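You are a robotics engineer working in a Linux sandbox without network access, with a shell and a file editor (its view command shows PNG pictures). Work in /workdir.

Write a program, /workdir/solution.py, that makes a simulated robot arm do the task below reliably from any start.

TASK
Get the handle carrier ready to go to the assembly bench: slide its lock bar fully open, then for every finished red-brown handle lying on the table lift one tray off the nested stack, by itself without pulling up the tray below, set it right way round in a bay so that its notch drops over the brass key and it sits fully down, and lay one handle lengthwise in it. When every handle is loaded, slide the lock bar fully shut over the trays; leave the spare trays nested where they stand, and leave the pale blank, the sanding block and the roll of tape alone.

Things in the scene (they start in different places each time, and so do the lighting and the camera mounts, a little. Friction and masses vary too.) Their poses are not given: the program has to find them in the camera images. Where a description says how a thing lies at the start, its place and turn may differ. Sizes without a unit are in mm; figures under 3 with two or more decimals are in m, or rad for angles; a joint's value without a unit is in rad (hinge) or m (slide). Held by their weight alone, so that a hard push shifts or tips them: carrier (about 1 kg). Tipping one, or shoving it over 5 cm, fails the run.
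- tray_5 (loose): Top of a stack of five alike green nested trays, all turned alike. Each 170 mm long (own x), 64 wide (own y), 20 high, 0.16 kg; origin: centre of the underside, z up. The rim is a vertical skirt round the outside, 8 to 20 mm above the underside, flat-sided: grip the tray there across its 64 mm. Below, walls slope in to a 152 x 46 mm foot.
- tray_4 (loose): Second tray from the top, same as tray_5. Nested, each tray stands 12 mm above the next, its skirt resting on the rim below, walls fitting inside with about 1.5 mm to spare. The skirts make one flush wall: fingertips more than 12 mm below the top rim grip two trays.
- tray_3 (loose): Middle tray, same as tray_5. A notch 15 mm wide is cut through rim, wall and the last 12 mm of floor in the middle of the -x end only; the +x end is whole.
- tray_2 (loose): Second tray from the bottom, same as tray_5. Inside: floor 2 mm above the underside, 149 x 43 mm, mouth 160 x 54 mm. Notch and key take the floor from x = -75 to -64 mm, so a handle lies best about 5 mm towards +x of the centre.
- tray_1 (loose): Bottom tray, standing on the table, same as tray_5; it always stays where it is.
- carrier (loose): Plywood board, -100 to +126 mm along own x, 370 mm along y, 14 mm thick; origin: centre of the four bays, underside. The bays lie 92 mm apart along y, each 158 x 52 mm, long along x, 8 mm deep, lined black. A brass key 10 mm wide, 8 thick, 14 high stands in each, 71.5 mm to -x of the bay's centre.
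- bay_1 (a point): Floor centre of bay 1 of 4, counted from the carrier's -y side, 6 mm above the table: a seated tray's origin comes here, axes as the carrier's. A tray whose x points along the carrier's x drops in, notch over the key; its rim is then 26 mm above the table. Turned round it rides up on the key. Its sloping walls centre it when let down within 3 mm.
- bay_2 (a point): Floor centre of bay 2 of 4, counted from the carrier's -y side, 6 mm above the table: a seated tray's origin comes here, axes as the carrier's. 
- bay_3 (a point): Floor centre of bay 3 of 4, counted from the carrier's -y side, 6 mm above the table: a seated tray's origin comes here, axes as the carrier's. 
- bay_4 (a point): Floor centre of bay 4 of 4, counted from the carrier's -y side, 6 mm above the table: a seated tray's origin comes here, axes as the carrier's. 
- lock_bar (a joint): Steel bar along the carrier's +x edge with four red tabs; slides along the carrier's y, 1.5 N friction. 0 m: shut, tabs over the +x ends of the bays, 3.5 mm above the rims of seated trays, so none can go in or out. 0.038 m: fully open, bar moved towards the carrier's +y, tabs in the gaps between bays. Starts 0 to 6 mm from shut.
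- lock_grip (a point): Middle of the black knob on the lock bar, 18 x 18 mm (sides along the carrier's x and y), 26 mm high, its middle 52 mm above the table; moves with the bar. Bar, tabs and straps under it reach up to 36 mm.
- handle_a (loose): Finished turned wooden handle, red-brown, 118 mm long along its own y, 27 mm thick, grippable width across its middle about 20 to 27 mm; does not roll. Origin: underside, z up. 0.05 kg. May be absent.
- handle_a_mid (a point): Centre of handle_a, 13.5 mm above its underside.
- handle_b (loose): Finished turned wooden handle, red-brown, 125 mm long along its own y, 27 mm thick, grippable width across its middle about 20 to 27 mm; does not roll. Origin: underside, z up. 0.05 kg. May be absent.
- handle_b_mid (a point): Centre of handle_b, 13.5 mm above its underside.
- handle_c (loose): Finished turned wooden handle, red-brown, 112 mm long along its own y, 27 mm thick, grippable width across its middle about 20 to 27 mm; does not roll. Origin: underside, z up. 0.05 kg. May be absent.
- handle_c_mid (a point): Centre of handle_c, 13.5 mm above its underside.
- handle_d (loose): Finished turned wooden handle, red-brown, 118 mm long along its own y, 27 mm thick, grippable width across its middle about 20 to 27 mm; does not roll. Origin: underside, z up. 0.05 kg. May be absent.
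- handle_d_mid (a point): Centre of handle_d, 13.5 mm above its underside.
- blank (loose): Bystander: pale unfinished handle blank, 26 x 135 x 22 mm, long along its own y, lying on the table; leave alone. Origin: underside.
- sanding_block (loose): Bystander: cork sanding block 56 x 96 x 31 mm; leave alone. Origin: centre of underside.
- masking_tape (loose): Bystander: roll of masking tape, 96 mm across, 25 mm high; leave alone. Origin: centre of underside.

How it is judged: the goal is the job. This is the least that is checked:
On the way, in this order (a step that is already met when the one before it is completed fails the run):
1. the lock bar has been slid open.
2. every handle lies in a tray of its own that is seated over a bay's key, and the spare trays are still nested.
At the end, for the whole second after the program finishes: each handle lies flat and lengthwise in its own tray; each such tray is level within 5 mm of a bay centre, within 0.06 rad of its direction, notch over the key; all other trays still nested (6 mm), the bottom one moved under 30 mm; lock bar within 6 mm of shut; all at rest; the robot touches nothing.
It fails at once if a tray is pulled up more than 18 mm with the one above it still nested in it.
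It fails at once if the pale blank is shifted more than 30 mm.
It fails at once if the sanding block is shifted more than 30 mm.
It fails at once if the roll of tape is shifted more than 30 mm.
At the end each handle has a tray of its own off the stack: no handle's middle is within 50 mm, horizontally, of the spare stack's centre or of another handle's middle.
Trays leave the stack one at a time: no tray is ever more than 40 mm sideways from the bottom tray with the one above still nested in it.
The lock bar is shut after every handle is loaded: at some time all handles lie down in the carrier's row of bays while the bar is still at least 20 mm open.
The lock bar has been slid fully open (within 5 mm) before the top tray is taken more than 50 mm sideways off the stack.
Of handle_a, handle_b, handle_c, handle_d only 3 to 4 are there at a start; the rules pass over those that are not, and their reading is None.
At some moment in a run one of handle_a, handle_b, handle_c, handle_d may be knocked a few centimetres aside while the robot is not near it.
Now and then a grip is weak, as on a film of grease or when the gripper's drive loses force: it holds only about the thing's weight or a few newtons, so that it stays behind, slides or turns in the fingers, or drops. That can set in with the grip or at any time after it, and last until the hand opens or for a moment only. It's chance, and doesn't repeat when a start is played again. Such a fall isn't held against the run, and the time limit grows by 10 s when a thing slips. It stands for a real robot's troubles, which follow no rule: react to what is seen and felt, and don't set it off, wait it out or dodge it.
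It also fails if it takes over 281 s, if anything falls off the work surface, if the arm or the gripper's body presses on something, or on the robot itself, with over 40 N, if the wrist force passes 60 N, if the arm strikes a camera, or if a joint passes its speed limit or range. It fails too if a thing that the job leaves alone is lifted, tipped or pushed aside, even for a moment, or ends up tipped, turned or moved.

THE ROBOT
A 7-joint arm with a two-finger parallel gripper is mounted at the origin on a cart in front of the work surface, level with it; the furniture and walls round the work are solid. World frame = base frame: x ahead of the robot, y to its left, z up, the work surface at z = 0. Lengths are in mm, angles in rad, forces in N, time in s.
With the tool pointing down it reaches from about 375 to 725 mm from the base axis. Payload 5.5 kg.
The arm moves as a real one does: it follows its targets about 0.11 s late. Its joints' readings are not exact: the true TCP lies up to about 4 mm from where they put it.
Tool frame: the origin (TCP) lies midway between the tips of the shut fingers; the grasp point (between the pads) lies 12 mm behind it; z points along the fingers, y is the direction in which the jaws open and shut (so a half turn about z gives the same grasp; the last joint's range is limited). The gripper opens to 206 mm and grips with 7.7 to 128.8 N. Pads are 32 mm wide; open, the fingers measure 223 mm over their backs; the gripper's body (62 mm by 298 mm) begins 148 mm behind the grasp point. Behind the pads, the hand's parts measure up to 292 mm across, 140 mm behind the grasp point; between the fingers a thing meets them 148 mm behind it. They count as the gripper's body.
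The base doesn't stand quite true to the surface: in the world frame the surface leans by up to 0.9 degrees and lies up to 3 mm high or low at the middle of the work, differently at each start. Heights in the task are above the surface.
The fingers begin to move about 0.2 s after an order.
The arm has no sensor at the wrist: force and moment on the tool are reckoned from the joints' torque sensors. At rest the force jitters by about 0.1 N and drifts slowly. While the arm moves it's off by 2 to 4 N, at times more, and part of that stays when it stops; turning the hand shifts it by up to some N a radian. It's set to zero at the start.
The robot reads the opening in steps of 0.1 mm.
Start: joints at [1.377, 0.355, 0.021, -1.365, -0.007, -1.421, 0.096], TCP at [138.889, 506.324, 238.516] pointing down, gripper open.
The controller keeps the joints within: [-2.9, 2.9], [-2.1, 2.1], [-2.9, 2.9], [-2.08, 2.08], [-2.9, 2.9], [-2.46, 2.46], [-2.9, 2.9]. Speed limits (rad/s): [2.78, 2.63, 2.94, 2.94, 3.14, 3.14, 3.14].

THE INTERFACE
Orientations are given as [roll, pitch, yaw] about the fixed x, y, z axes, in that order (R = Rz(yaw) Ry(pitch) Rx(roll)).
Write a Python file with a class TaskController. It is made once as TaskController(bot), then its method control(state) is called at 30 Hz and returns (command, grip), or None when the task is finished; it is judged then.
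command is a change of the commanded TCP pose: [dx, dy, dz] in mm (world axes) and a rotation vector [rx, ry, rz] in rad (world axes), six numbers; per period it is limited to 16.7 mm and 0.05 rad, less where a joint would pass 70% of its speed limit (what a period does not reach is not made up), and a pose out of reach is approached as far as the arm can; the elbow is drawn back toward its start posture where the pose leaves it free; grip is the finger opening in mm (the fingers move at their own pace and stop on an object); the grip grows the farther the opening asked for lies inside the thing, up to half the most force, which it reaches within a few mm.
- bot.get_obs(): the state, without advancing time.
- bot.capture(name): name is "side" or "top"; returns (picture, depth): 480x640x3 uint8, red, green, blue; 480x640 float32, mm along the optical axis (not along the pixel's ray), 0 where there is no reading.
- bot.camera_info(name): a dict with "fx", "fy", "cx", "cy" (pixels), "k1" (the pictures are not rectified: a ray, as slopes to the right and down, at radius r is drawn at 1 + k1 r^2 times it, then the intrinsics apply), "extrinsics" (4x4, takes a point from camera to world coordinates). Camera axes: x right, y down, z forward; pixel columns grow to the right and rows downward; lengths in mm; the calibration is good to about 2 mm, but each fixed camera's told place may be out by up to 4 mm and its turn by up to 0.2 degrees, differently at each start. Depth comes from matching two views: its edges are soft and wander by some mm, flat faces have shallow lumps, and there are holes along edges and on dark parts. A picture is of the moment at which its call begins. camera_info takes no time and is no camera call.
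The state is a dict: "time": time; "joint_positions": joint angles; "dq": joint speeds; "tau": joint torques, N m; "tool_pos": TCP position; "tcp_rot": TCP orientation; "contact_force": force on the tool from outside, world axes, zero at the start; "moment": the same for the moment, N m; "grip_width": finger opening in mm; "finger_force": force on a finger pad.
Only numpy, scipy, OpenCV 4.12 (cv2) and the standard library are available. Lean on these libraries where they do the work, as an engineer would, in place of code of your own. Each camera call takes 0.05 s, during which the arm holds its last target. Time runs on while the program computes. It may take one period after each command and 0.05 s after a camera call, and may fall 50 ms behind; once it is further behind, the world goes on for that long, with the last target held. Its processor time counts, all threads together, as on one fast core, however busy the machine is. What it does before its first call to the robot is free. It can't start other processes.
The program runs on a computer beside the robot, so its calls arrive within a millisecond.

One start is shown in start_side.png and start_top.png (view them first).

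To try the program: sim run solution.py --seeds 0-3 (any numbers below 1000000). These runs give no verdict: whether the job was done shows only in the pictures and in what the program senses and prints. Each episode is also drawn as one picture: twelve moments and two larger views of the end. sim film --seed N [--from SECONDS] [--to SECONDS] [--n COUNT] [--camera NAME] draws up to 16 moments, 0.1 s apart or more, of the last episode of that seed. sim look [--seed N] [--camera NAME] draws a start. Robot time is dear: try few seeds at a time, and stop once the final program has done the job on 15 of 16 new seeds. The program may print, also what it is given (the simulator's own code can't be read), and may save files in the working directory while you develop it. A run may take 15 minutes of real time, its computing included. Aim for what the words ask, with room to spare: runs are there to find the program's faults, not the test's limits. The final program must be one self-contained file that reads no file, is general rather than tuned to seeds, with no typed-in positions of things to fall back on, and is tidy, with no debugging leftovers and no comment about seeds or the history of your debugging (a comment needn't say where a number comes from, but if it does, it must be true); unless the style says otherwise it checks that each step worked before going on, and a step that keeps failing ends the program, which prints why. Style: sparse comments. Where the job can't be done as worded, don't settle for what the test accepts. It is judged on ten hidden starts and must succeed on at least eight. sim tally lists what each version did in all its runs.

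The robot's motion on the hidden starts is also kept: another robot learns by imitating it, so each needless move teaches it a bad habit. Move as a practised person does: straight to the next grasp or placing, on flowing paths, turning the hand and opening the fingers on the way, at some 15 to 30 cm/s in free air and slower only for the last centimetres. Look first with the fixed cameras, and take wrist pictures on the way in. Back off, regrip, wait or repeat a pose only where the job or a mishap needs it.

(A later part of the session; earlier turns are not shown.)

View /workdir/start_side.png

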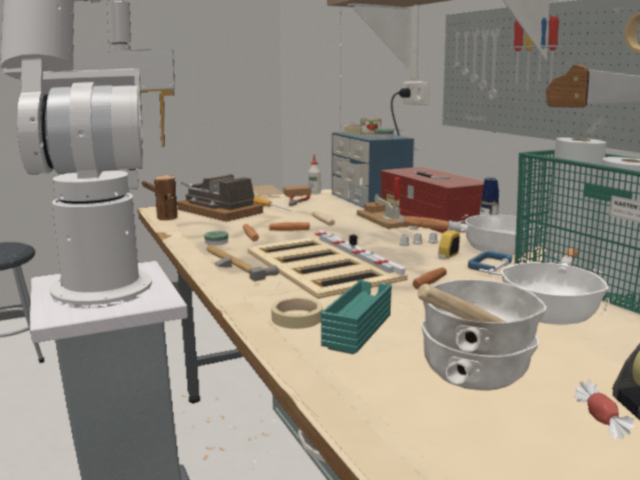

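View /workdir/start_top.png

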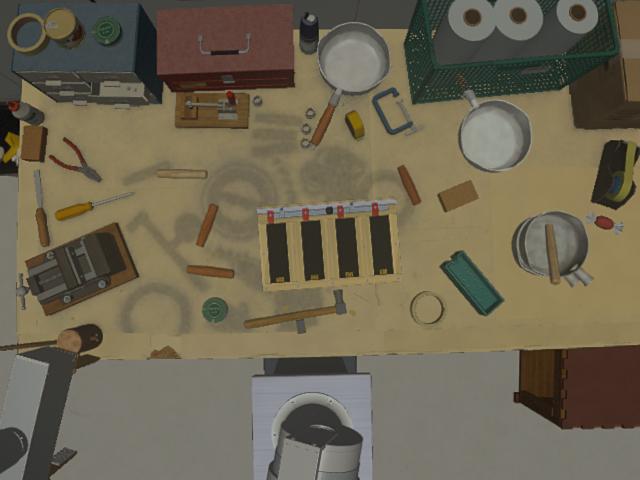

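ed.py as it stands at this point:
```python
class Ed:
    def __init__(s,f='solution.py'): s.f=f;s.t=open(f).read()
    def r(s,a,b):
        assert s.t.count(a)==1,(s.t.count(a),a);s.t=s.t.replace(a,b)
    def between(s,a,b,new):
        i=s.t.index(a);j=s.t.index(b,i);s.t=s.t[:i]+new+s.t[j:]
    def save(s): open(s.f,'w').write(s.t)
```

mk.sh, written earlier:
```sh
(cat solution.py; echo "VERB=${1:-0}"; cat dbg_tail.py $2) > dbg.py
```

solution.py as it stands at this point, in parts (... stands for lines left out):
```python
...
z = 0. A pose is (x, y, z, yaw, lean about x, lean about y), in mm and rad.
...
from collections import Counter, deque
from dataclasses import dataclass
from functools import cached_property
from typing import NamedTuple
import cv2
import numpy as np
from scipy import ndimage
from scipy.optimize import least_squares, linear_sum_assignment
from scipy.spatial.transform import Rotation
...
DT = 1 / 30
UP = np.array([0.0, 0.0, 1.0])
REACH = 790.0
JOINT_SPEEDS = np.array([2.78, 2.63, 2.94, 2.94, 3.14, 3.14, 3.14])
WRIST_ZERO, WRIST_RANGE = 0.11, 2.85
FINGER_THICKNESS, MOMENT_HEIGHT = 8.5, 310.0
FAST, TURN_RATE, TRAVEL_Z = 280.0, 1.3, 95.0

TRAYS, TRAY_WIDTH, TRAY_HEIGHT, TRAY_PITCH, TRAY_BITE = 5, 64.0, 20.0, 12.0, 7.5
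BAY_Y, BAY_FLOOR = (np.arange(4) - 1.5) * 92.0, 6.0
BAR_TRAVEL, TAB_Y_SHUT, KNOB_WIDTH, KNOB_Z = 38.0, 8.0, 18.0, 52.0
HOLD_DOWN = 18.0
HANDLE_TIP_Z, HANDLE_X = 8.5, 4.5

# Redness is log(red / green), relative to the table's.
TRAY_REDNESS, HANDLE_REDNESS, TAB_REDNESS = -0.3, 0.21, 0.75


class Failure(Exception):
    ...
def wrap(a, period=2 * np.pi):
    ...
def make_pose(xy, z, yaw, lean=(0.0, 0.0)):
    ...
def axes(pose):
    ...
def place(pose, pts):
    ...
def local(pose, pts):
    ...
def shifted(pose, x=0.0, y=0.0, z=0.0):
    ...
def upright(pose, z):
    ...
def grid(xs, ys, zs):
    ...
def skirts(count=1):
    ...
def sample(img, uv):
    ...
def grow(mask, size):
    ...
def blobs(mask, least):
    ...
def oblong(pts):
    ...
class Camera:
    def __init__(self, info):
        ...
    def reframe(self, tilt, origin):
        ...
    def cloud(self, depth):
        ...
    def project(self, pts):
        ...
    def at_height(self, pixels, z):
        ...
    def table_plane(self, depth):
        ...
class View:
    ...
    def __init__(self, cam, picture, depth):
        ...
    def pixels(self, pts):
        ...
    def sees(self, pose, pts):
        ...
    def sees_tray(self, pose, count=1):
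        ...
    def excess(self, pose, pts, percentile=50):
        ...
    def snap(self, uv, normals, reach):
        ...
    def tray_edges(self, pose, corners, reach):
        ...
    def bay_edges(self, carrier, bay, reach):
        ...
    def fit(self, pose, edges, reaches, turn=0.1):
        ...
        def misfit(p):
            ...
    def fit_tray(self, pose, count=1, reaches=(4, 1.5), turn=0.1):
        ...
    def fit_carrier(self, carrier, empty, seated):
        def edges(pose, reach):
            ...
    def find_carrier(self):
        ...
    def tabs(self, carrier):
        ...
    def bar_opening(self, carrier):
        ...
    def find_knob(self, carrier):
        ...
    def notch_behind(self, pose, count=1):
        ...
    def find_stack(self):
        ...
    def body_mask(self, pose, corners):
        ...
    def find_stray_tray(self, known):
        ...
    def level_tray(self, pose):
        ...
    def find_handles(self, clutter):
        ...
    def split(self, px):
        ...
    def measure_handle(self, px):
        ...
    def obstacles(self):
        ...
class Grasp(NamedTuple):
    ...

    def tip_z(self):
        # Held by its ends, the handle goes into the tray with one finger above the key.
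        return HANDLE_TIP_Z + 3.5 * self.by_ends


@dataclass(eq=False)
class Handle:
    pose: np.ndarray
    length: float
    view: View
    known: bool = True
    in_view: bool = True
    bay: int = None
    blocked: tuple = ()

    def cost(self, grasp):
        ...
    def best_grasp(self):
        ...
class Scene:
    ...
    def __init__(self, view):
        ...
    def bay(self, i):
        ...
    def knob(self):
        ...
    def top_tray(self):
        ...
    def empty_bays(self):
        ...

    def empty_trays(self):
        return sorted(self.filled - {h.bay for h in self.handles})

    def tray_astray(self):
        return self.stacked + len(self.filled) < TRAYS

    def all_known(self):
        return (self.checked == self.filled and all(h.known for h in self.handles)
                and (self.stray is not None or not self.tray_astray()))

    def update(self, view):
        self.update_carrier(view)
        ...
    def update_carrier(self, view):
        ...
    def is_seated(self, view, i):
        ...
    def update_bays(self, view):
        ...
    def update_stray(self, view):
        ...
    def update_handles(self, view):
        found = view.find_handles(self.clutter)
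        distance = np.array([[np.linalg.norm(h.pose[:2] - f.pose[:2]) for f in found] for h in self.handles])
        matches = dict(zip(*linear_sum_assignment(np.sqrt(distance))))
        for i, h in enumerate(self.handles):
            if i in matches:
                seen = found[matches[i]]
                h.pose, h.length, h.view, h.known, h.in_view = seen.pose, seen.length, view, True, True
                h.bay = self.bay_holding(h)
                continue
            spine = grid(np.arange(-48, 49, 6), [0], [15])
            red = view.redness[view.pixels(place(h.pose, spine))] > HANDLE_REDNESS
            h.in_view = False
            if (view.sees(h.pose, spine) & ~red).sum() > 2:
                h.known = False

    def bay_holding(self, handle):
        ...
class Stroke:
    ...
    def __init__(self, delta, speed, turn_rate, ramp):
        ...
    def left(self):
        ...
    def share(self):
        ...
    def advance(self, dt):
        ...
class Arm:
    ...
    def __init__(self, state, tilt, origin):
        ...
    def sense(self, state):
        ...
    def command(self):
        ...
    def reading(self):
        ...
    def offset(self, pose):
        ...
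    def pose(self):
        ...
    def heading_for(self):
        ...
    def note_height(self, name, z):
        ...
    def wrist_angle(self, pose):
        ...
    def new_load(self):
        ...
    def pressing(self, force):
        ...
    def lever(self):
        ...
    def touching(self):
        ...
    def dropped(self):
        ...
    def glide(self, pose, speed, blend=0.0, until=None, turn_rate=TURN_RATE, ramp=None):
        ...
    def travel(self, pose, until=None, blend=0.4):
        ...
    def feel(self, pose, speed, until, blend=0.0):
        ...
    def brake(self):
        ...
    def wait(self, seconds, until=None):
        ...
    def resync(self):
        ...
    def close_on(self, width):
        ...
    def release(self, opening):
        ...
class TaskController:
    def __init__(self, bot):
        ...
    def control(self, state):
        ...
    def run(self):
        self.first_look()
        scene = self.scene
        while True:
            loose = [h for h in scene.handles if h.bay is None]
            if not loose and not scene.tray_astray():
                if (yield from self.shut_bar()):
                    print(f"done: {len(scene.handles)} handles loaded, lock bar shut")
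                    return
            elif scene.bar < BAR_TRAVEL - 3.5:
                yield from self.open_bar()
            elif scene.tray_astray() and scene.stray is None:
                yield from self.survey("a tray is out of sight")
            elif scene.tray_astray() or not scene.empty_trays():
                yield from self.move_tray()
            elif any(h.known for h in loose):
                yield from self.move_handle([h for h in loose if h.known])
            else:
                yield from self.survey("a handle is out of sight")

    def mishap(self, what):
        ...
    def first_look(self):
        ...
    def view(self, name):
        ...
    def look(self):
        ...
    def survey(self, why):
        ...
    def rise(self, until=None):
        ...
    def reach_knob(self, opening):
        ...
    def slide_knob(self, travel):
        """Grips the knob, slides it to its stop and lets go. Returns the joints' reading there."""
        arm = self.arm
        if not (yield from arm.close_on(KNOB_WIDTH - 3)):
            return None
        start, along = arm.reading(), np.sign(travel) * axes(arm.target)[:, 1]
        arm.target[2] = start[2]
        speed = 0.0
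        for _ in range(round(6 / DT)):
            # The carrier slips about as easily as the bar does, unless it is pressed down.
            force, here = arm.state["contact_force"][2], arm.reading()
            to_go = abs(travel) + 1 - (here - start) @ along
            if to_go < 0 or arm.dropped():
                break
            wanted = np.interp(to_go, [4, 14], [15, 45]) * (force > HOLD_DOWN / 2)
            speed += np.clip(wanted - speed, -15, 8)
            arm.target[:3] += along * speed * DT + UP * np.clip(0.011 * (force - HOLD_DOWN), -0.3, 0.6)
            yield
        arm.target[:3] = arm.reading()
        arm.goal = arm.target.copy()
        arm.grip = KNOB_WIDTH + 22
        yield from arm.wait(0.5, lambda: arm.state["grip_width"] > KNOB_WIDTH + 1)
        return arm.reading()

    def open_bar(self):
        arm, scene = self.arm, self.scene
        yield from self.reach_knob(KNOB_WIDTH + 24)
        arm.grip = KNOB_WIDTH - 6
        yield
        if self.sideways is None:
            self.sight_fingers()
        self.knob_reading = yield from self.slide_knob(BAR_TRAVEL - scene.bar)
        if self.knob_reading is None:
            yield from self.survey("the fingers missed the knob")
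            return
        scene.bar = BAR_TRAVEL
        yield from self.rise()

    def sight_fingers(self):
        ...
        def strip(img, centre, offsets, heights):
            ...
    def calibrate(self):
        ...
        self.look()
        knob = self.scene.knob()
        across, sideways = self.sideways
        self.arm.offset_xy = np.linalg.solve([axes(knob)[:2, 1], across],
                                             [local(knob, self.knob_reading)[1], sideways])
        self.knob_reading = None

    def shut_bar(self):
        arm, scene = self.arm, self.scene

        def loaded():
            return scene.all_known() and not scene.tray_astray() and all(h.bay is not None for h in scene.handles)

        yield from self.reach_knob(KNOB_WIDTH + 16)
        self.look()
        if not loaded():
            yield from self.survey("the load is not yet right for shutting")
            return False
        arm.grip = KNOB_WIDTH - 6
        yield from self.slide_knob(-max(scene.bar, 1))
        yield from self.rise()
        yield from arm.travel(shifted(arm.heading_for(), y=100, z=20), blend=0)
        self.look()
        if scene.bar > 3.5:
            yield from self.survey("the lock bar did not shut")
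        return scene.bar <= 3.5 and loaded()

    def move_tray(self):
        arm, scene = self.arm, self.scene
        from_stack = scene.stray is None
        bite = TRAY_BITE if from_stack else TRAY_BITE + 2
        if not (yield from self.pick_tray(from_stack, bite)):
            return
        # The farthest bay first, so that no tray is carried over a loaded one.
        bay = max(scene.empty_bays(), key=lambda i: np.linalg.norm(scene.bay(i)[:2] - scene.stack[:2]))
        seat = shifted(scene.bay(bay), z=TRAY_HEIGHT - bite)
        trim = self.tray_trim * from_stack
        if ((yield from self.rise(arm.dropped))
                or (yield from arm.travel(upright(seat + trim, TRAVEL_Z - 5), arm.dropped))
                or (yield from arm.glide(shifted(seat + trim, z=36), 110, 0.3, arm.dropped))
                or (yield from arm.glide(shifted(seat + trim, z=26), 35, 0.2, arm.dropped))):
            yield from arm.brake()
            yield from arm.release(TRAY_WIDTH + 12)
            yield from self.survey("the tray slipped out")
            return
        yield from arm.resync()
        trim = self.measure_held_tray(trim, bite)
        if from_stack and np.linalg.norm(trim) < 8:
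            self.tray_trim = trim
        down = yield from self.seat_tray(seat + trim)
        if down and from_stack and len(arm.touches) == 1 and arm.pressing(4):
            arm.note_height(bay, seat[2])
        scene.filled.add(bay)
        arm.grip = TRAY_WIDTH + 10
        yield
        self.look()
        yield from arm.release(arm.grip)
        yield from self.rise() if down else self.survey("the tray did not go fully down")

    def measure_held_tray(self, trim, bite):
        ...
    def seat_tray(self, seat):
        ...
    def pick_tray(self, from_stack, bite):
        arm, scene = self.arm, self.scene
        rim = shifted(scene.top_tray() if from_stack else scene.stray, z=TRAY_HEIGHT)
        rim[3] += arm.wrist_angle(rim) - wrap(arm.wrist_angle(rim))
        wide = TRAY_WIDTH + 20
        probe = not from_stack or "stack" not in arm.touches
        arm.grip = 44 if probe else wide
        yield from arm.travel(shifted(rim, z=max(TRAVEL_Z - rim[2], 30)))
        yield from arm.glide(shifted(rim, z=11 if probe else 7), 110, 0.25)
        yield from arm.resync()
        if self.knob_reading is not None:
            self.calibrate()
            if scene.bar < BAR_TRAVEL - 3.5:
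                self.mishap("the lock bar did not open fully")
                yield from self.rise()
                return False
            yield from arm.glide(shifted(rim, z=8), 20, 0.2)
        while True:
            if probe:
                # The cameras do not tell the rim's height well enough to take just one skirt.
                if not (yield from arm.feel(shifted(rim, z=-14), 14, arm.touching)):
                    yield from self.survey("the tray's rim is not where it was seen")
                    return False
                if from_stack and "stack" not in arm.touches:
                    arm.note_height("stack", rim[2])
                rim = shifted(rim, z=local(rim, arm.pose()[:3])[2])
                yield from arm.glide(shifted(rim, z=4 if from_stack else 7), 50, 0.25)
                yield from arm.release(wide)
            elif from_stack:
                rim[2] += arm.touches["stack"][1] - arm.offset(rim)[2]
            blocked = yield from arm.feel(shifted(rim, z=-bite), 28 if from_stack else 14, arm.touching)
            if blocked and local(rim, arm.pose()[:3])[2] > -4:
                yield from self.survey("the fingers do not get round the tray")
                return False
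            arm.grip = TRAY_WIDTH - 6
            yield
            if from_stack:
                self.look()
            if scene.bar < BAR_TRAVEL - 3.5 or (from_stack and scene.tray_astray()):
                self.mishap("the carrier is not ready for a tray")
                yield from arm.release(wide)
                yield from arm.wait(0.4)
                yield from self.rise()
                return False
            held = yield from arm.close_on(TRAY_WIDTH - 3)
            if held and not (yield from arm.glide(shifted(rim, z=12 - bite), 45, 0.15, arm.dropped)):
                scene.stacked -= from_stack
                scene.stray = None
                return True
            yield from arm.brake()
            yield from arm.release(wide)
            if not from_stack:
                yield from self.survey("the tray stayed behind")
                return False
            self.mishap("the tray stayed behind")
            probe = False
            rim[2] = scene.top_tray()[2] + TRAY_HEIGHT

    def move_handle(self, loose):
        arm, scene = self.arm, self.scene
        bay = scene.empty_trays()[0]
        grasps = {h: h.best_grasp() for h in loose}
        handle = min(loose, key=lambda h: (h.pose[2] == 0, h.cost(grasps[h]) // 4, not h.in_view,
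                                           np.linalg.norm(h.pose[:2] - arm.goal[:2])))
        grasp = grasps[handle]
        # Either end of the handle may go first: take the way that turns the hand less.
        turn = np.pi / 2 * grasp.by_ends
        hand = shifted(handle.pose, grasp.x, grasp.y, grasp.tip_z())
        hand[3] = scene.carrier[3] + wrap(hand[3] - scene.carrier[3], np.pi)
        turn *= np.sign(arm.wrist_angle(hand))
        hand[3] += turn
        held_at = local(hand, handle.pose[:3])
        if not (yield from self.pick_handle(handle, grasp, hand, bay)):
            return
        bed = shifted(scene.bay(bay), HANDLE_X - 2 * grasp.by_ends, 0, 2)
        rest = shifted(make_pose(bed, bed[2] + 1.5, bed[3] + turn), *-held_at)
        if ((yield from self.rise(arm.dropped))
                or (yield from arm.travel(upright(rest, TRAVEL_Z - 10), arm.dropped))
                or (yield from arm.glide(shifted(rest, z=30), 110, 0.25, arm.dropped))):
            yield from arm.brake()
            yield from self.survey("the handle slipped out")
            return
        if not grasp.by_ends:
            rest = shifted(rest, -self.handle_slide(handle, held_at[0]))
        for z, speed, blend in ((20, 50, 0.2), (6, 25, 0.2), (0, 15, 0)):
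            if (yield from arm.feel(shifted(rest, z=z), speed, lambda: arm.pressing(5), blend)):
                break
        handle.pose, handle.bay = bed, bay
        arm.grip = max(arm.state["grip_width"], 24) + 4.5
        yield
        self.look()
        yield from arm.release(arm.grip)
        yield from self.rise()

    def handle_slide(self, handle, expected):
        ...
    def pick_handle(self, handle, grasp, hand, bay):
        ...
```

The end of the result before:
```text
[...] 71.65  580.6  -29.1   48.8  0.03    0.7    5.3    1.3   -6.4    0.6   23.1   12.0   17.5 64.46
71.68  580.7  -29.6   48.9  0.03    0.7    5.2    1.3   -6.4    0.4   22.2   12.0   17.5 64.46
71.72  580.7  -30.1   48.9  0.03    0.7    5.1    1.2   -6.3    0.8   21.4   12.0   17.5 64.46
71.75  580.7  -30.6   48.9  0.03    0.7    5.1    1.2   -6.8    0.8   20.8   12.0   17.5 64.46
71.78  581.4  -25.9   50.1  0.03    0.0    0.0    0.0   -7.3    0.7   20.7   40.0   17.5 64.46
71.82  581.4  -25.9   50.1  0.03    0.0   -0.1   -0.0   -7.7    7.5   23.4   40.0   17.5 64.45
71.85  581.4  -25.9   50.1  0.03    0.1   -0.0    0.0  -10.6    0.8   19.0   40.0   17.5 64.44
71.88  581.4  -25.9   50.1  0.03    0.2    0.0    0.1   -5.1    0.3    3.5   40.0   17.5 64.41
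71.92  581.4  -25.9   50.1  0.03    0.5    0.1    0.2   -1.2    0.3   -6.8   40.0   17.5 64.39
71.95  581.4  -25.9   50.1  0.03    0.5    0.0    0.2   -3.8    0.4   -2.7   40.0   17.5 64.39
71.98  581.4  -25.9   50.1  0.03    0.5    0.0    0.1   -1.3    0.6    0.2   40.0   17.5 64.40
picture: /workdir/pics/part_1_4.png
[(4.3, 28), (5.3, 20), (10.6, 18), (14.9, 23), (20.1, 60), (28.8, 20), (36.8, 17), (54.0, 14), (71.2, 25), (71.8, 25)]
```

```bash
cd /workdir; python3 - <<'E'
from ed import Ed
e=Ed()
e.r('''        arm.grip = width - 14
        yield
        self.look()
''','''        # Pads that shut on a turned handle press it into the table, unless the hand is already rising.
        arm.grip = width - 14
        yield from arm.glide(shifted(arm.heading_for(), z=6), 14, 1)
        yield from arm.wait(0.1)
        self.look()
''')
e.r("yield from arm.feel(hand, 30 if","yield from arm.feel(shifted(hand, z=-1), 30 if")
e.save()
e=Ed('dbg_tail.py')
e.r("        s.g=a.grip\n","""        s.g=a.grip
        if np.linalg.norm(st['contact_force'])>40 and st['time']>getattr(s,'tf',0):
            s.tf=st['time']+1
            for l in s.log[-14:]:builtins.print('      ',' '.join('%6.2f'%v for v in l))
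""")
e.r("    def hook(","""    def pick_handle(s,h,g,*a):
        r=yield from super().pick_handle(h,g,*a);print('  handle',tuple(g),'z %.1f w %.1f'%(s.arm.pose()[2],s.arm.state['grip_width']));return r
    def hook(""")
e.r("print('peak %.0f at %.1f'%(F.max(),L[F.argmax(),0]))","print('peaks',[(round(L[i,0],1).item(),int(F[i])) for i in np.flatnonzero((F==ndimage.maximum_filter1d(F,61))&(F>22))])")
e.save()
E
sh mk.sh 0; sim run dbg.py --seeds 3-4
```

View /workdir/pics/part_1_4.png

```text
seed 3: ran (80.53 s, 0.45 s of it while the program computed)
  peaks (forces smoothed over 0.04 s; joint_speed as a share of its limit): {'wrist_N': 32.81, 'joint_speed': 0.27}
  printed:
    0.0 n 3 stack [ 365.2  -282.66    0.     -0.96] wrist 0.42 bar 3.2
    8.0   bar 36.8 [-0.14  0.19  0.  ]
    14.9   seat high 1.0 lever 19 trim [2.53 0.36]
    20.1   handle (0, 0, 56, False) z 7.3 w 18.7
    33.0   seat high 0.6 lever -155 trim [2.59 1.5 ]
    36.6 the fingers do not get round the handle
            36.22 418.89 261.54  33.09   1.59  -0.62  -1.27   1.97  -1.25  -0.03  -1.05  56.00  55.96   0.00
            36.25 418.89 261.54  32.54   1.59  -0.20  -1.39   1.73  -1.75   0.06  -0.86  56.00  55.96   0.00
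            36.28 418.89 261.54  31.97   1.59   0.08  -1.59   1.77  -1.42  -0.41  -0.61  56.00  55.96   0.00
            36.32 418.89 261.54  31.41   1.59   0.06  -1.61   1.93  -1.38  -0.40  -0.56  56.00  55.96   0.00
            36.35 418.89 261.54  30.84   1.59  -0.14  -1.51   2.15  -1.66  -0.01  -0.24  56.00  55.96   0.00
            36.38 418.89 261.54  30.27   1.59  -0.40  -1.41   2.33  -1.51   0.35  -0.21  56.00  55.96   0.00
            36.42 418.89 261.54  29.71   1.59  -0.64  -1.38   2.46  -1.45   0.16   0.02  56.00  55.96   0.00
            36.45 418.89 261.54  29.14   1.59  -0.84  -1.37   2.51  -1.58   0.06  -0.02  56.00  55.96   0.00
            36.48 418.89 261.54  28.57   1.59  -0.93  -1.34   2.54  -1.50  -0.01  -0.03  56.00  55.96   0.00
            36.52 418.89 261.54  28.01   1.59  -0.92  -1.23   2.57  -1.44   0.05  -0.24  56.00  55.96   0.00
            36.55 418.89 261.54  27.44   1.59  -0.79  -1.03   2.58  -1.00  -0.23  -0.51  56.00  55.96   0.00
            36.58 418.89 261.54  26.87   1.59  -0.61  -0.80   2.59  -0.90  -0.32  -0.18  56.00  55.96   0.00
            36.62 418.89 261.54  31.01   1.59  -0.45  -0.70  -2.02  -4.56  -3.79  23.63  56.00  56.07  11.95
            36.65 418.89 261.54  31.14   1.59  -0.45  -0.86  -2.50  -7.88  -4.22  39.03  56.00  56.07  19.85
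    39.0   handle (0, 0, 56, False) z 226.4 w 56.0
    42.8   handle (0, 0, 46, False) z 7.5 w 18.7
    51.9 the tray slipped out
    63.2   seat high 0.7 lever 38 trim [2.28 2.36]
    68.1   handle (0, 0, 56, False) z 7.3 w 18.7
    78.7 done: 3 handles loaded, lock bar shut
    78.7 off [-2.99  2.05] {'stack': [-279.8, 1.2], 3: [116.8, 2.2]} bar -0.7 car moved [ 0.77 -0.07  0.01] stack moved [-2.19 -1.02  0.01]
    78.7  h [ 7.2 -1.4  2.3] [-0.2  0.3  1.4] [ 3.6 -1.7  1.5]
    78.7 peaks [(4.3, 28), (14.9, 23), (36.6, 40), (76.3, 26)]
    78.7 data/r_365_-282.pkl
seed 4: ran (71.96 s, 0.39 s of it while the program computed)
  peaks (forces smoothed over 0.04 s; joint_speed as a share of its limit): {'wrist_N': 58.5, 'joint_speed': 0.52}
  printed:
    0.0 n 3 stack [ 552.53 -404.94    0.     -1.54] wrist 1.01 bar 1.9
    8.9   bar 37.5 [3.07 6.14 0.  ]
    16.6   seat high -0.6 lever -10 trim [-0.83 -0.57]
    21.7   handle (0, 0, 56, False) z 7.4 w 18.7
    35.9   seat high 0.7 lever 158 trim [-1.51  0.09]
    40.7   handle (0, 0, 56, False) z 9.6 w 18.7
    54.2   seat high 0.6 lever 152 trim [-1.51  0.09]
    59.2   handle (0, 0, 56, False) z 7.6 w 18.7
            66.75 665.41  69.16  49.54  -0.13  -0.44  -0.32   1.65  -4.04   2.12   5.35  12.00  17.55  64.40
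            66.78 665.41  69.16  49.39  -0.13  -0.34  -0.28   1.80  -3.38   2.20   4.40  12.00  17.55  64.40
            66.82 665.41  69.16  49.24  -0.13  -0.17  -0.22   1.96  -3.03   2.44   4.04  12.00  17.55  64.40
            66.85 665.41  69.16  49.09  -0.13  -0.02  -0.17   2.09  -3.03   2.31   4.83  12.00  17.55  64.40
            66.88 665.37  68.89  49.02  -0.13   0.09   0.12   2.12  -4.58   2.51  11.32  12.00  17.55  64.40
            66.92 665.31  68.37  48.99  -0.13   0.16   0.64   2.13  -3.78   3.27  15.12  12.00  17.55  64.40
            66.95 665.21  67.57  48.98  -0.13   0.27   1.43   2.12  -5.62   3.23  17.18  12.00  17.55  64.41
            66.98 665.07  66.51  48.97  -0.13   0.41   2.47   2.14  -5.81   3.96  16.97  12.00  17.55  64.41
            67.02 664.90  65.19  48.96  -0.13   0.58   3.80   2.13  -6.69   3.71  17.85  12.00  17.55  64.40
            67.05 664.72  63.70  48.97  -0.13   0.77   5.29   2.12  -7.52   4.61  18.33  12.00  17.55  64.40
            67.08 664.53  62.21  48.98  -0.13   0.97   6.77   2.10  -8.47   4.87  19.31  12.00  17.55  64.40
            67.12 664.34  60.73  49.04  -0.13   1.16   8.27   2.01  -8.65   5.85  23.35  12.00  17.55  64.41
            67.15 664.15  59.24  49.22  -0.13   1.35   9.69   1.77  -9.70   7.50  33.81  12.00  17.55  64.41
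            67.18 663.96  57.75  49.53  -0.13   1.50  10.78   1.37 -10.86   7.71  46.30  12.00  17.55  64.42
    70.2 done: 3 handles loaded, lock bar shut
    70.2 off [ 1.23 -4.07] {'stack': [-408.3, 2.9], 3: [187.6, 2.4]} bar 1.2 car moved [2.69 4.76 0.01] stack moved [-0.13  0.47 -0.  ]
    70.2  h [6.6 2.3 4. ] [5.2 0.6 0.5] [8.5 0.4 2.4]
    70.2 peaks [(4.8, 38), (9.7, 32), (11.4, 26), (67.2, 63)]
    70.2 data/r_552_-404.pkl
seed 3 drawn, picture: /workdir/pics/film_27_3.png
seed 4 drawn, picture: /workdir/pics/film_27_4.png
2 run
```

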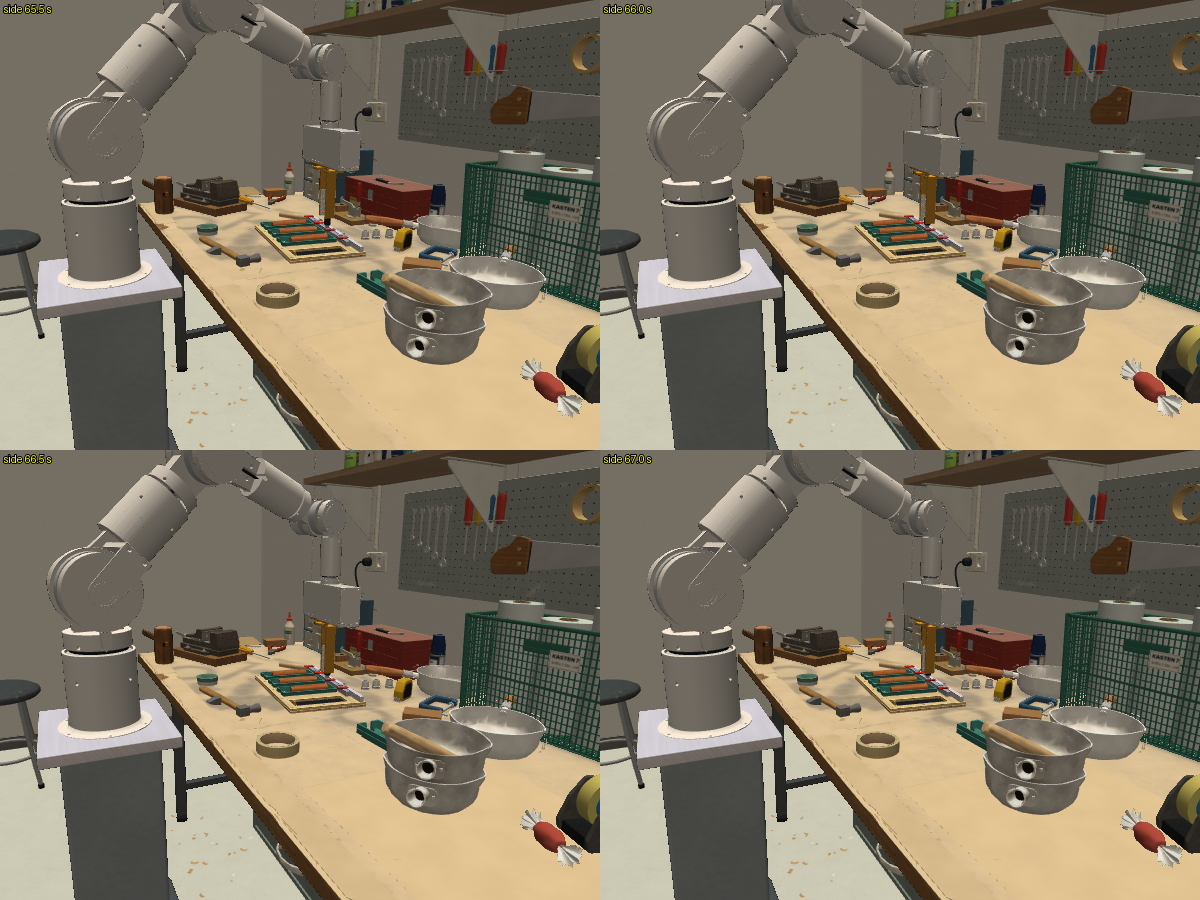

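```bash
cd /workdir; cat solution.py > exp.py; cat >> exp.py <<'E'
_C=TaskController
class TaskController(_C):
    def run(s):
        s.first_look();a=s.arm
        yield from s.reach_knob(42)
        a.grip=17
        for i in range(24):
            yield
            if i>7:print(a.state['grip_width'].__round__(2),round(a.state['finger_force'],1),end=' | ')
        for g in(18,17.7,17.4,17,16.5,16,15,17.4):
            a.grip=g;yield from a.wait(.7);print(g,a.state['grip_width'],a.state['finger_force'])
        for i in range(40):
            if a.state['contact_force'][2]>40:break
            a.target[2]-=.2;yield
            if i%3==0:print(a.reading()[2].round(2),a.state['contact_force'][2].round(1),round(a.state['finger_force'],1),end=' | ')
E
sim run exp.py --seeds 4-5
```

```text
seed 4: ran (12.03 s)
  peaks (forces smoothed over 0.04 s; joint_speed as a share of its limit): {'wrist_N': 46.25, 'joint_speed': 0.2}
  printed:
    26.32 3.8 | 21.61 0.7 | 19.26 0.7 | 18.19 0.7 | 17.87 30.7 | 17.87 34.8 | 17.76 35.0 | 17.76 35.0 | 17.76 35.0 | 17.76 35.0 | 17.76 35.0 | 17.76 35.0 | 17.76 35.0 | 17.76 35.0 | 17.76 35.0 | 17.76 35.0 | 18 17.976 0.8842404093593359
    17.7 17.976 10.264937281608582
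    17.4 17.869 20.529935359954834
    17 17.762 34.23687279224396
    16.5 17.655 51.37165546417236
    16 17.655 64.40372586250305
    15 17.655 64.40372586250305
    17.4 17.869 20.53247183561325
    49.58 5.5 20.5 | 49.53 12.8 20.5 | 49.48 21.1 20.5 | 49.43 29.1 20.6 | 49.37 37.2 20.6 | 
seed 5: ran (12.62 s, 0.05 s of it while the program computed)
  peaks (forces smoothed over 0.04 s; joint_speed as a share of its limit): {'wrist_N': 39.2, 'joint_speed': 0.2}
  printed:
    26.32 0.0 | 21.61 0.0 | 19.26 0.7 | 18.19 0.7 | 17.76 26.6 | 17.76 31.5 | 17.76 32.1 | 17.76 32.2 | 17.76 32.2 | 17.76 32.2 | 17.76 32.2 | 17.76 32.2 | 17.76 32.2 | 17.76 32.2 | 17.76 32.2 | 17.76 32.2 | 18 17.976 0.5753032816573977
    17.7 17.869 9.143540561199188
    17.4 17.869 18.304041624069214
    17 17.762 30.538984537124634
    16.5 17.548000000000002 45.81634998321533
    16 17.441 61.0969877243042
    15 17.441 64.40479874610901
    17.4 17.869 18.31587642431259
    49.47 6.3 18.3 | 49.42 13.6 18.3 | 49.34 22.0 18.3 | 49.29 30.4 18.4 | 49.23 38.6 18.4 | 49.01 36.2 18.5 | 48.75 37.3 18.6 | 48.49 38.5 18.8 | 48.25 37.7 18.9 | 48.0 39.1 19.0 | 47.76 38.2 19.1 | 47.51 38.1 19.2 | 
seed 4 drawn, picture: /workdir/pics/film_29_4.png
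seed 5 drawn, picture: /workdir/pics/film_29_5.png
2 run
```

```bash
cd /workdir; python3 - <<'E'
from ed import Ed
e=Ed()
e.r("HOLD_DOWN = 18.0","# The knob is gripped so lightly that the pads slip on it before the arm can press too hard.\nKNOB_GRIP, HOLD_DOWN = KNOB_WIDTH - 0.42, 15.0")
e.t=e.t.replace("arm.grip = KNOB_WIDTH - 6","arm.grip = KNOB_GRIP")
e.r("if not (yield from arm.close_on(KNOB_WIDTH - 3)):",'if not (yield from arm.wait(1.2, lambda: arm.state["finger_force"] > 2\n                                    and arm.state["grip_width"] < KNOB_WIDTH + 0.3)):')
e.r("if to_go < 0 or arm.dropped():","if to_go < 0:")
e.r('''            wanted = np.interp(to_go, [4, 14], [15, 45]) * (force > HOLD_DOWN / 2)
            speed += np.clip(wanted - speed, -15, 8)''','''            wanted = np.interp(to_go, [4, 14], [15, 40]) * (force > HOLD_DOWN / 2)
            speed += np.clip(wanted - speed, -15, 5)''')
e.r("-0.3, 0.6)","-0.4, 0.6)")
e.r("round(6 / DT)","round(8 / DT)")
e.between("    def shut_bar","    def move_tray",'''    def shut_bar(self):
        arm, scene = self.arm, self.scene
        yield from self.reach_knob(KNOB_WIDTH + 16)
        arm.grip = KNOB_GRIP
        yield
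        self.look()
        if not scene.loaded():
            yield from arm.wait(0.3)
            yield from arm.release(KNOB_WIDTH + 16)
            yield from self.survey("the load is not right for shutting")
            return
        yield from self.slide_knob(-scene.bar)
        yield from self.rise()
        yield from arm.travel(shifted(arm.heading_for(), 15, 100, 20), blend=0)
        self.look()
        if scene.bar > BAR_SLACK:
            yield from self.survey("the lock bar did not shut")

''')
e.between("            if not loose and not scene.tray_astray():","            elif scene.bar <",'''            if scene.loaded() and scene.bar > BAR_SLACK:
                yield from self.shut_bar()
            elif scene.loaded() and scene.all_known():
                print(f"done: {len(scene.handles)} handles loaded, lock bar shut")
                return
            elif not loose and not scene.tray_astray():
                yield from self.survey("the load cannot be confirmed")
''')
e.t=e.t.replace("BAR_TRAVEL - 3.5","BAR_TRAVEL - BAR_SLACK")
e.r("BAR_TRAVEL, TAB_Y_SHUT, KNOB_WIDTH, KNOB_Z = 38.0,","BAR_TRAVEL, BAR_SLACK, TAB_Y_SHUT, KNOB_WIDTH, KNOB_Z = 38.0, 3.5,")
e.r("all(h.known for h in self.handles)","all(h.known and h.view for h in self.handles)")
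e.r("    def all_known","""    def loaded(self):
        return not self.tray_astray() and all(h.known and h.bay is not None for h in self.handles)

    def all_known""")
e.r("handle.pose, handle.bay = bed, bay","handle.pose, handle.bay, handle.known, handle.view = bed, bay, True, None")
e.r('''class Handle:
''','''class Handle:
    """`view` is the last picture that showed it where it lies, `in_view` whether that is the latest."""
''')
e.r('''            if (view.sees(h.pose, spine) & ~red).sum() > 2:''','''            if (view.sees(h.pose, spine) & ~red & (view.height[px] < 60)).sum() > 2:''')
e.r('''            red = view.redness[view.pixels(place(h.pose, spine))] > HANDLE_REDNESS''','''            px = view.pixels(place(h.pose, spine))
            red = view.redness[px] > HANDLE_REDNESS - 0.05''')
e.save()
e=Ed('dbg_tail.py');e.r(";print('  handle',",";g==(0,0,56,False) and s.arm.state['grip_width']<20 or print('  handle',");e.r("s.log[-14:]","s.log[-4:]");e.save()
E
sh mk.sh 0; sim run dbg.py --seeds 4-9 | grep -v drawn
```

```text
seed 4: ran (72.48 s, 0.38 s of it while the program computed)
  peaks (forces smoothed over 0.04 s; joint_speed as a share of its limit): {'wrist_N': 32.86, 'joint_speed': 0.52}
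  printed:
    0.0 n 3 stack [ 552.53 -404.94    0.     -1.54] wrist 1.01 bar 1.9
    9.3   bar 37.4 [3.39 6.57 0.01]
    17.0   seat high -0.2 lever 32 trim [-1.   -0.73]
    36.2   seat high 0.7 lever -7 trim [-1.52 -0.2 ]
    54.5   seat high 0.7 lever 78 trim [-1.52 -0.2 ]
    70.8 done: 3 handles loaded, lock bar shut
    70.8 off [ 1.35 -3.88] {'stack': [-408.1, 3.0], 3: [188.1, 2.8]} bar 1.5 car moved [2.62 6.08 0.01] stack moved [-0.12  0.48 -0.  ]
    70.8  h [7.2 1.7 2.4] [4.2 0.6 2.8] [8.6 0.5 1.4]
    70.8 peaks [(5.9, 33), (10.1, 30), (11.8, 25), (67.8, 30)]
    70.8 data/r_552_-404.pkl
seed 5: ran (72.73 s, 0.37 s of it while the program computed)
  peaks (forces smoothed over 0.04 s; joint_speed as a share of its limit): {'wrist_N': 33.89, 'joint_speed': 0.28}
  printed:
    0.0 n 3 stack [ 393.97 -262.67    0.     -2.47] wrist 1.99 bar 2.9
    8.8   bar 37.1 [3.16 3.56 0.  ]
    16.8   seat high -0.4 lever -42 trim [-0.67  0.75]
    36.9   seat high 0.9 lever 42 trim [-1.15  0.68]
    41.7   handle (0, 0, 46, False) z 7.4 w 18.7
    55.6   seat high 0.9 lever 74 trim [-1.15  1.01]
    71.0 done: 3 handles loaded, lock bar shut
    71.0 off [-2.46 -1.51] {'stack': [-263.8, -3.8], 3: [213.5, -4.2]} bar -1.0 car moved [2.31 4.16 0.01] stack moved [-0.04  0.58  0.  ]
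    71.0  h [ 7.5 -0.1  4.5] [ 6.4 -0.9  2.7] [16.7 -8.8  4.3]
    71.0 peaks [(5.1, 27), (11.9, 37), (68.0, 29)]
    71.0 data/r_393_-262.pkl
seed 6: ran (101.99 s, 0.62 s of it while the program computed)
  peaks (forces smoothed over 0.04 s; joint_speed as a share of its limit): {'wrist_N': 31.2, 'joint_speed': 0.32}
  printed:
    0.1 n 4 stack [ 434.16 -452.9     0.     -2.8 ] wrist 2.11 bar 4.6
    9.1   bar 37.6 [2.78 3.4  0.  ]
    17.1   seat high 1.6 lever -10 trim [3.5  0.65]
    35.3   seat high 1.0 lever -8 trim [1.05 1.29]
    50.4 the tray slipped out
    64.2   seat high 1.0 lever 73 trim [2.96 2.28]
    83.1   seat high 1.2 lever 7 trim [2.96 2.28]
    100.1 done: 4 handles loaded, lock bar shut
    100.1 off [-3.32 -1.39] {'stack': [-453.9, -1.1], 3: [191.1, 0.5]} bar -1.1 car moved [5.54 3.65 0.01] stack moved [ 3.28 -7.96  0.03]
    100.1  h [4.4 0.1 0.9] [ 6.4 -1.6  5.2] [ 8.1 -2.3  1.6] [ 7.2 -1.3  2.6]
    100.1 peaks [(5.4, 24), (97.2, 32)]
    100.1 data/r_434_-452.pkl
seed 7: ran (88.58 s, 0.55 s of it while the program computed)
  peaks (forces smoothed over 0.04 s; joint_speed as a share of its limit): {'wrist_N': 28.27, 'joint_speed': 0.33}
  printed:
    0.1 n 4 stack [ 364.86 -377.4     0.     -1.81] wrist 1.12 bar 4.6
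    8.7   bar 38.2 [2.31 2.08 0.  ]
    15.9   seat high -1.1 lever 9 trim [ 5.75 -0.15]
    34.6   seat high 1.0 lever -3 trim [6.75 0.81]
    52.1   seat high 0.9 lever 113 trim [6.75 0.81]
    69.7   seat high 0.8 lever 15 trim [6.75 0.81]
    86.7 done: 4 handles loaded, lock bar shut
    86.7 off [-3.71 -0.22] {'stack': [-375.6, 5.9], 3: [94.2, 4.8]} bar -0.8 car moved [2.75 1.98 0.  ] stack moved [0.   0.65 0.  ]
    86.7  h [ 6.4 -1.1  1.2] [5.8 0.7 3.2] [ 1.8 -2.1  2.4] [ 9.1 -0.9 -0.4]
    86.7 peaks [(9.3, 25), (83.6, 30), (85.1, 29)]
    86.7 data/r_364_-377.pkl
seed 8: ran (91.58 s, 0.48 s of it while the program computed)
  peaks (forces smoothed over 0.04 s; joint_speed as a share of its limit): {'wrist_N': 25.36, 'joint_speed': 0.44}
  printed:
    0.0 n 4 stack [ 388.31 -406.71    0.     -0.73] wrist 0.03 bar 0.5
    8.8   bar 37.1 [1.8  0.88 0.  ]
    16.8   seat high 0.9 lever -15 trim [-2.15  0.48]
    36.4   seat high 0.6 lever -118 trim [-0.64  0.66]
    54.2   seat high 0.7 lever -19 trim [-0.64  0.66]
    72.0   seat high 0.7 lever -49 trim [-0.64  0.66]
    89.8 done: 4 handles loaded, lock bar shut
    89.8 off [-1.54  1.86] {'stack': [-404.5, -5.2], 3: [125.6, -4.4]} bar -0.6 car moved [0.15 1.94 0.  ] stack moved [-0.08  0.75  0.  ]
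    89.8  h [ 7.6 -0.6  3.7] [ 7.3 -0.   1.9] [ 8.1 -0.5  3. ] [ 6.1 -0.8  4.1]
    89.8 peaks [(4.4, 24), (49.7, 24), (67.6, 25), (87.5, 26)]
    89.8 data/r_388_-406.pkl
seed 9: ran (90.43 s, 0.47 s of it while the program computed)
  peaks (forces smoothed over 0.04 s; joint_speed as a share of its limit): {'wrist_N': 25.37, 'joint_speed': 0.55}
  printed:
    0.0 n 4 stack [ 439.83 -297.43    0.      1.8 ] wrist -2.28 bar 4.1
    8.8   bar 37.4 [1.79 3.21 0.  ]
    16.4   seat high 0.1 lever -17 trim [-2.1  -0.28]
    35.7   seat high 0.4 lever 5 trim [-2.02 -0.13]
    54.0   seat high 0.4 lever -66 trim [-1.19  0.94]
    72.0   seat high 0.1 lever 125 trim [-1.46  1.7 ]
    88.6 done: 4 handles loaded, lock bar shut
    88.6 off [-5.73 -1.46] {'stack': [-298.5, -2.4], 3: [142.6, -2.4]} bar -0.6 car moved [ 0.32  1.72 -0.  ] stack moved [-0.09 -0.13  0.01]
    88.6  h [ 4.6 -0.6  2.4] [4.2 2.2 1.7] [ 4.7 -0.4  3.1] [10.4 -0.8  1.2]
    88.6 peaks [(4.6, 23), (16.6, 28)]
    88.6 data/r_439_-297.pkl
6 run
```

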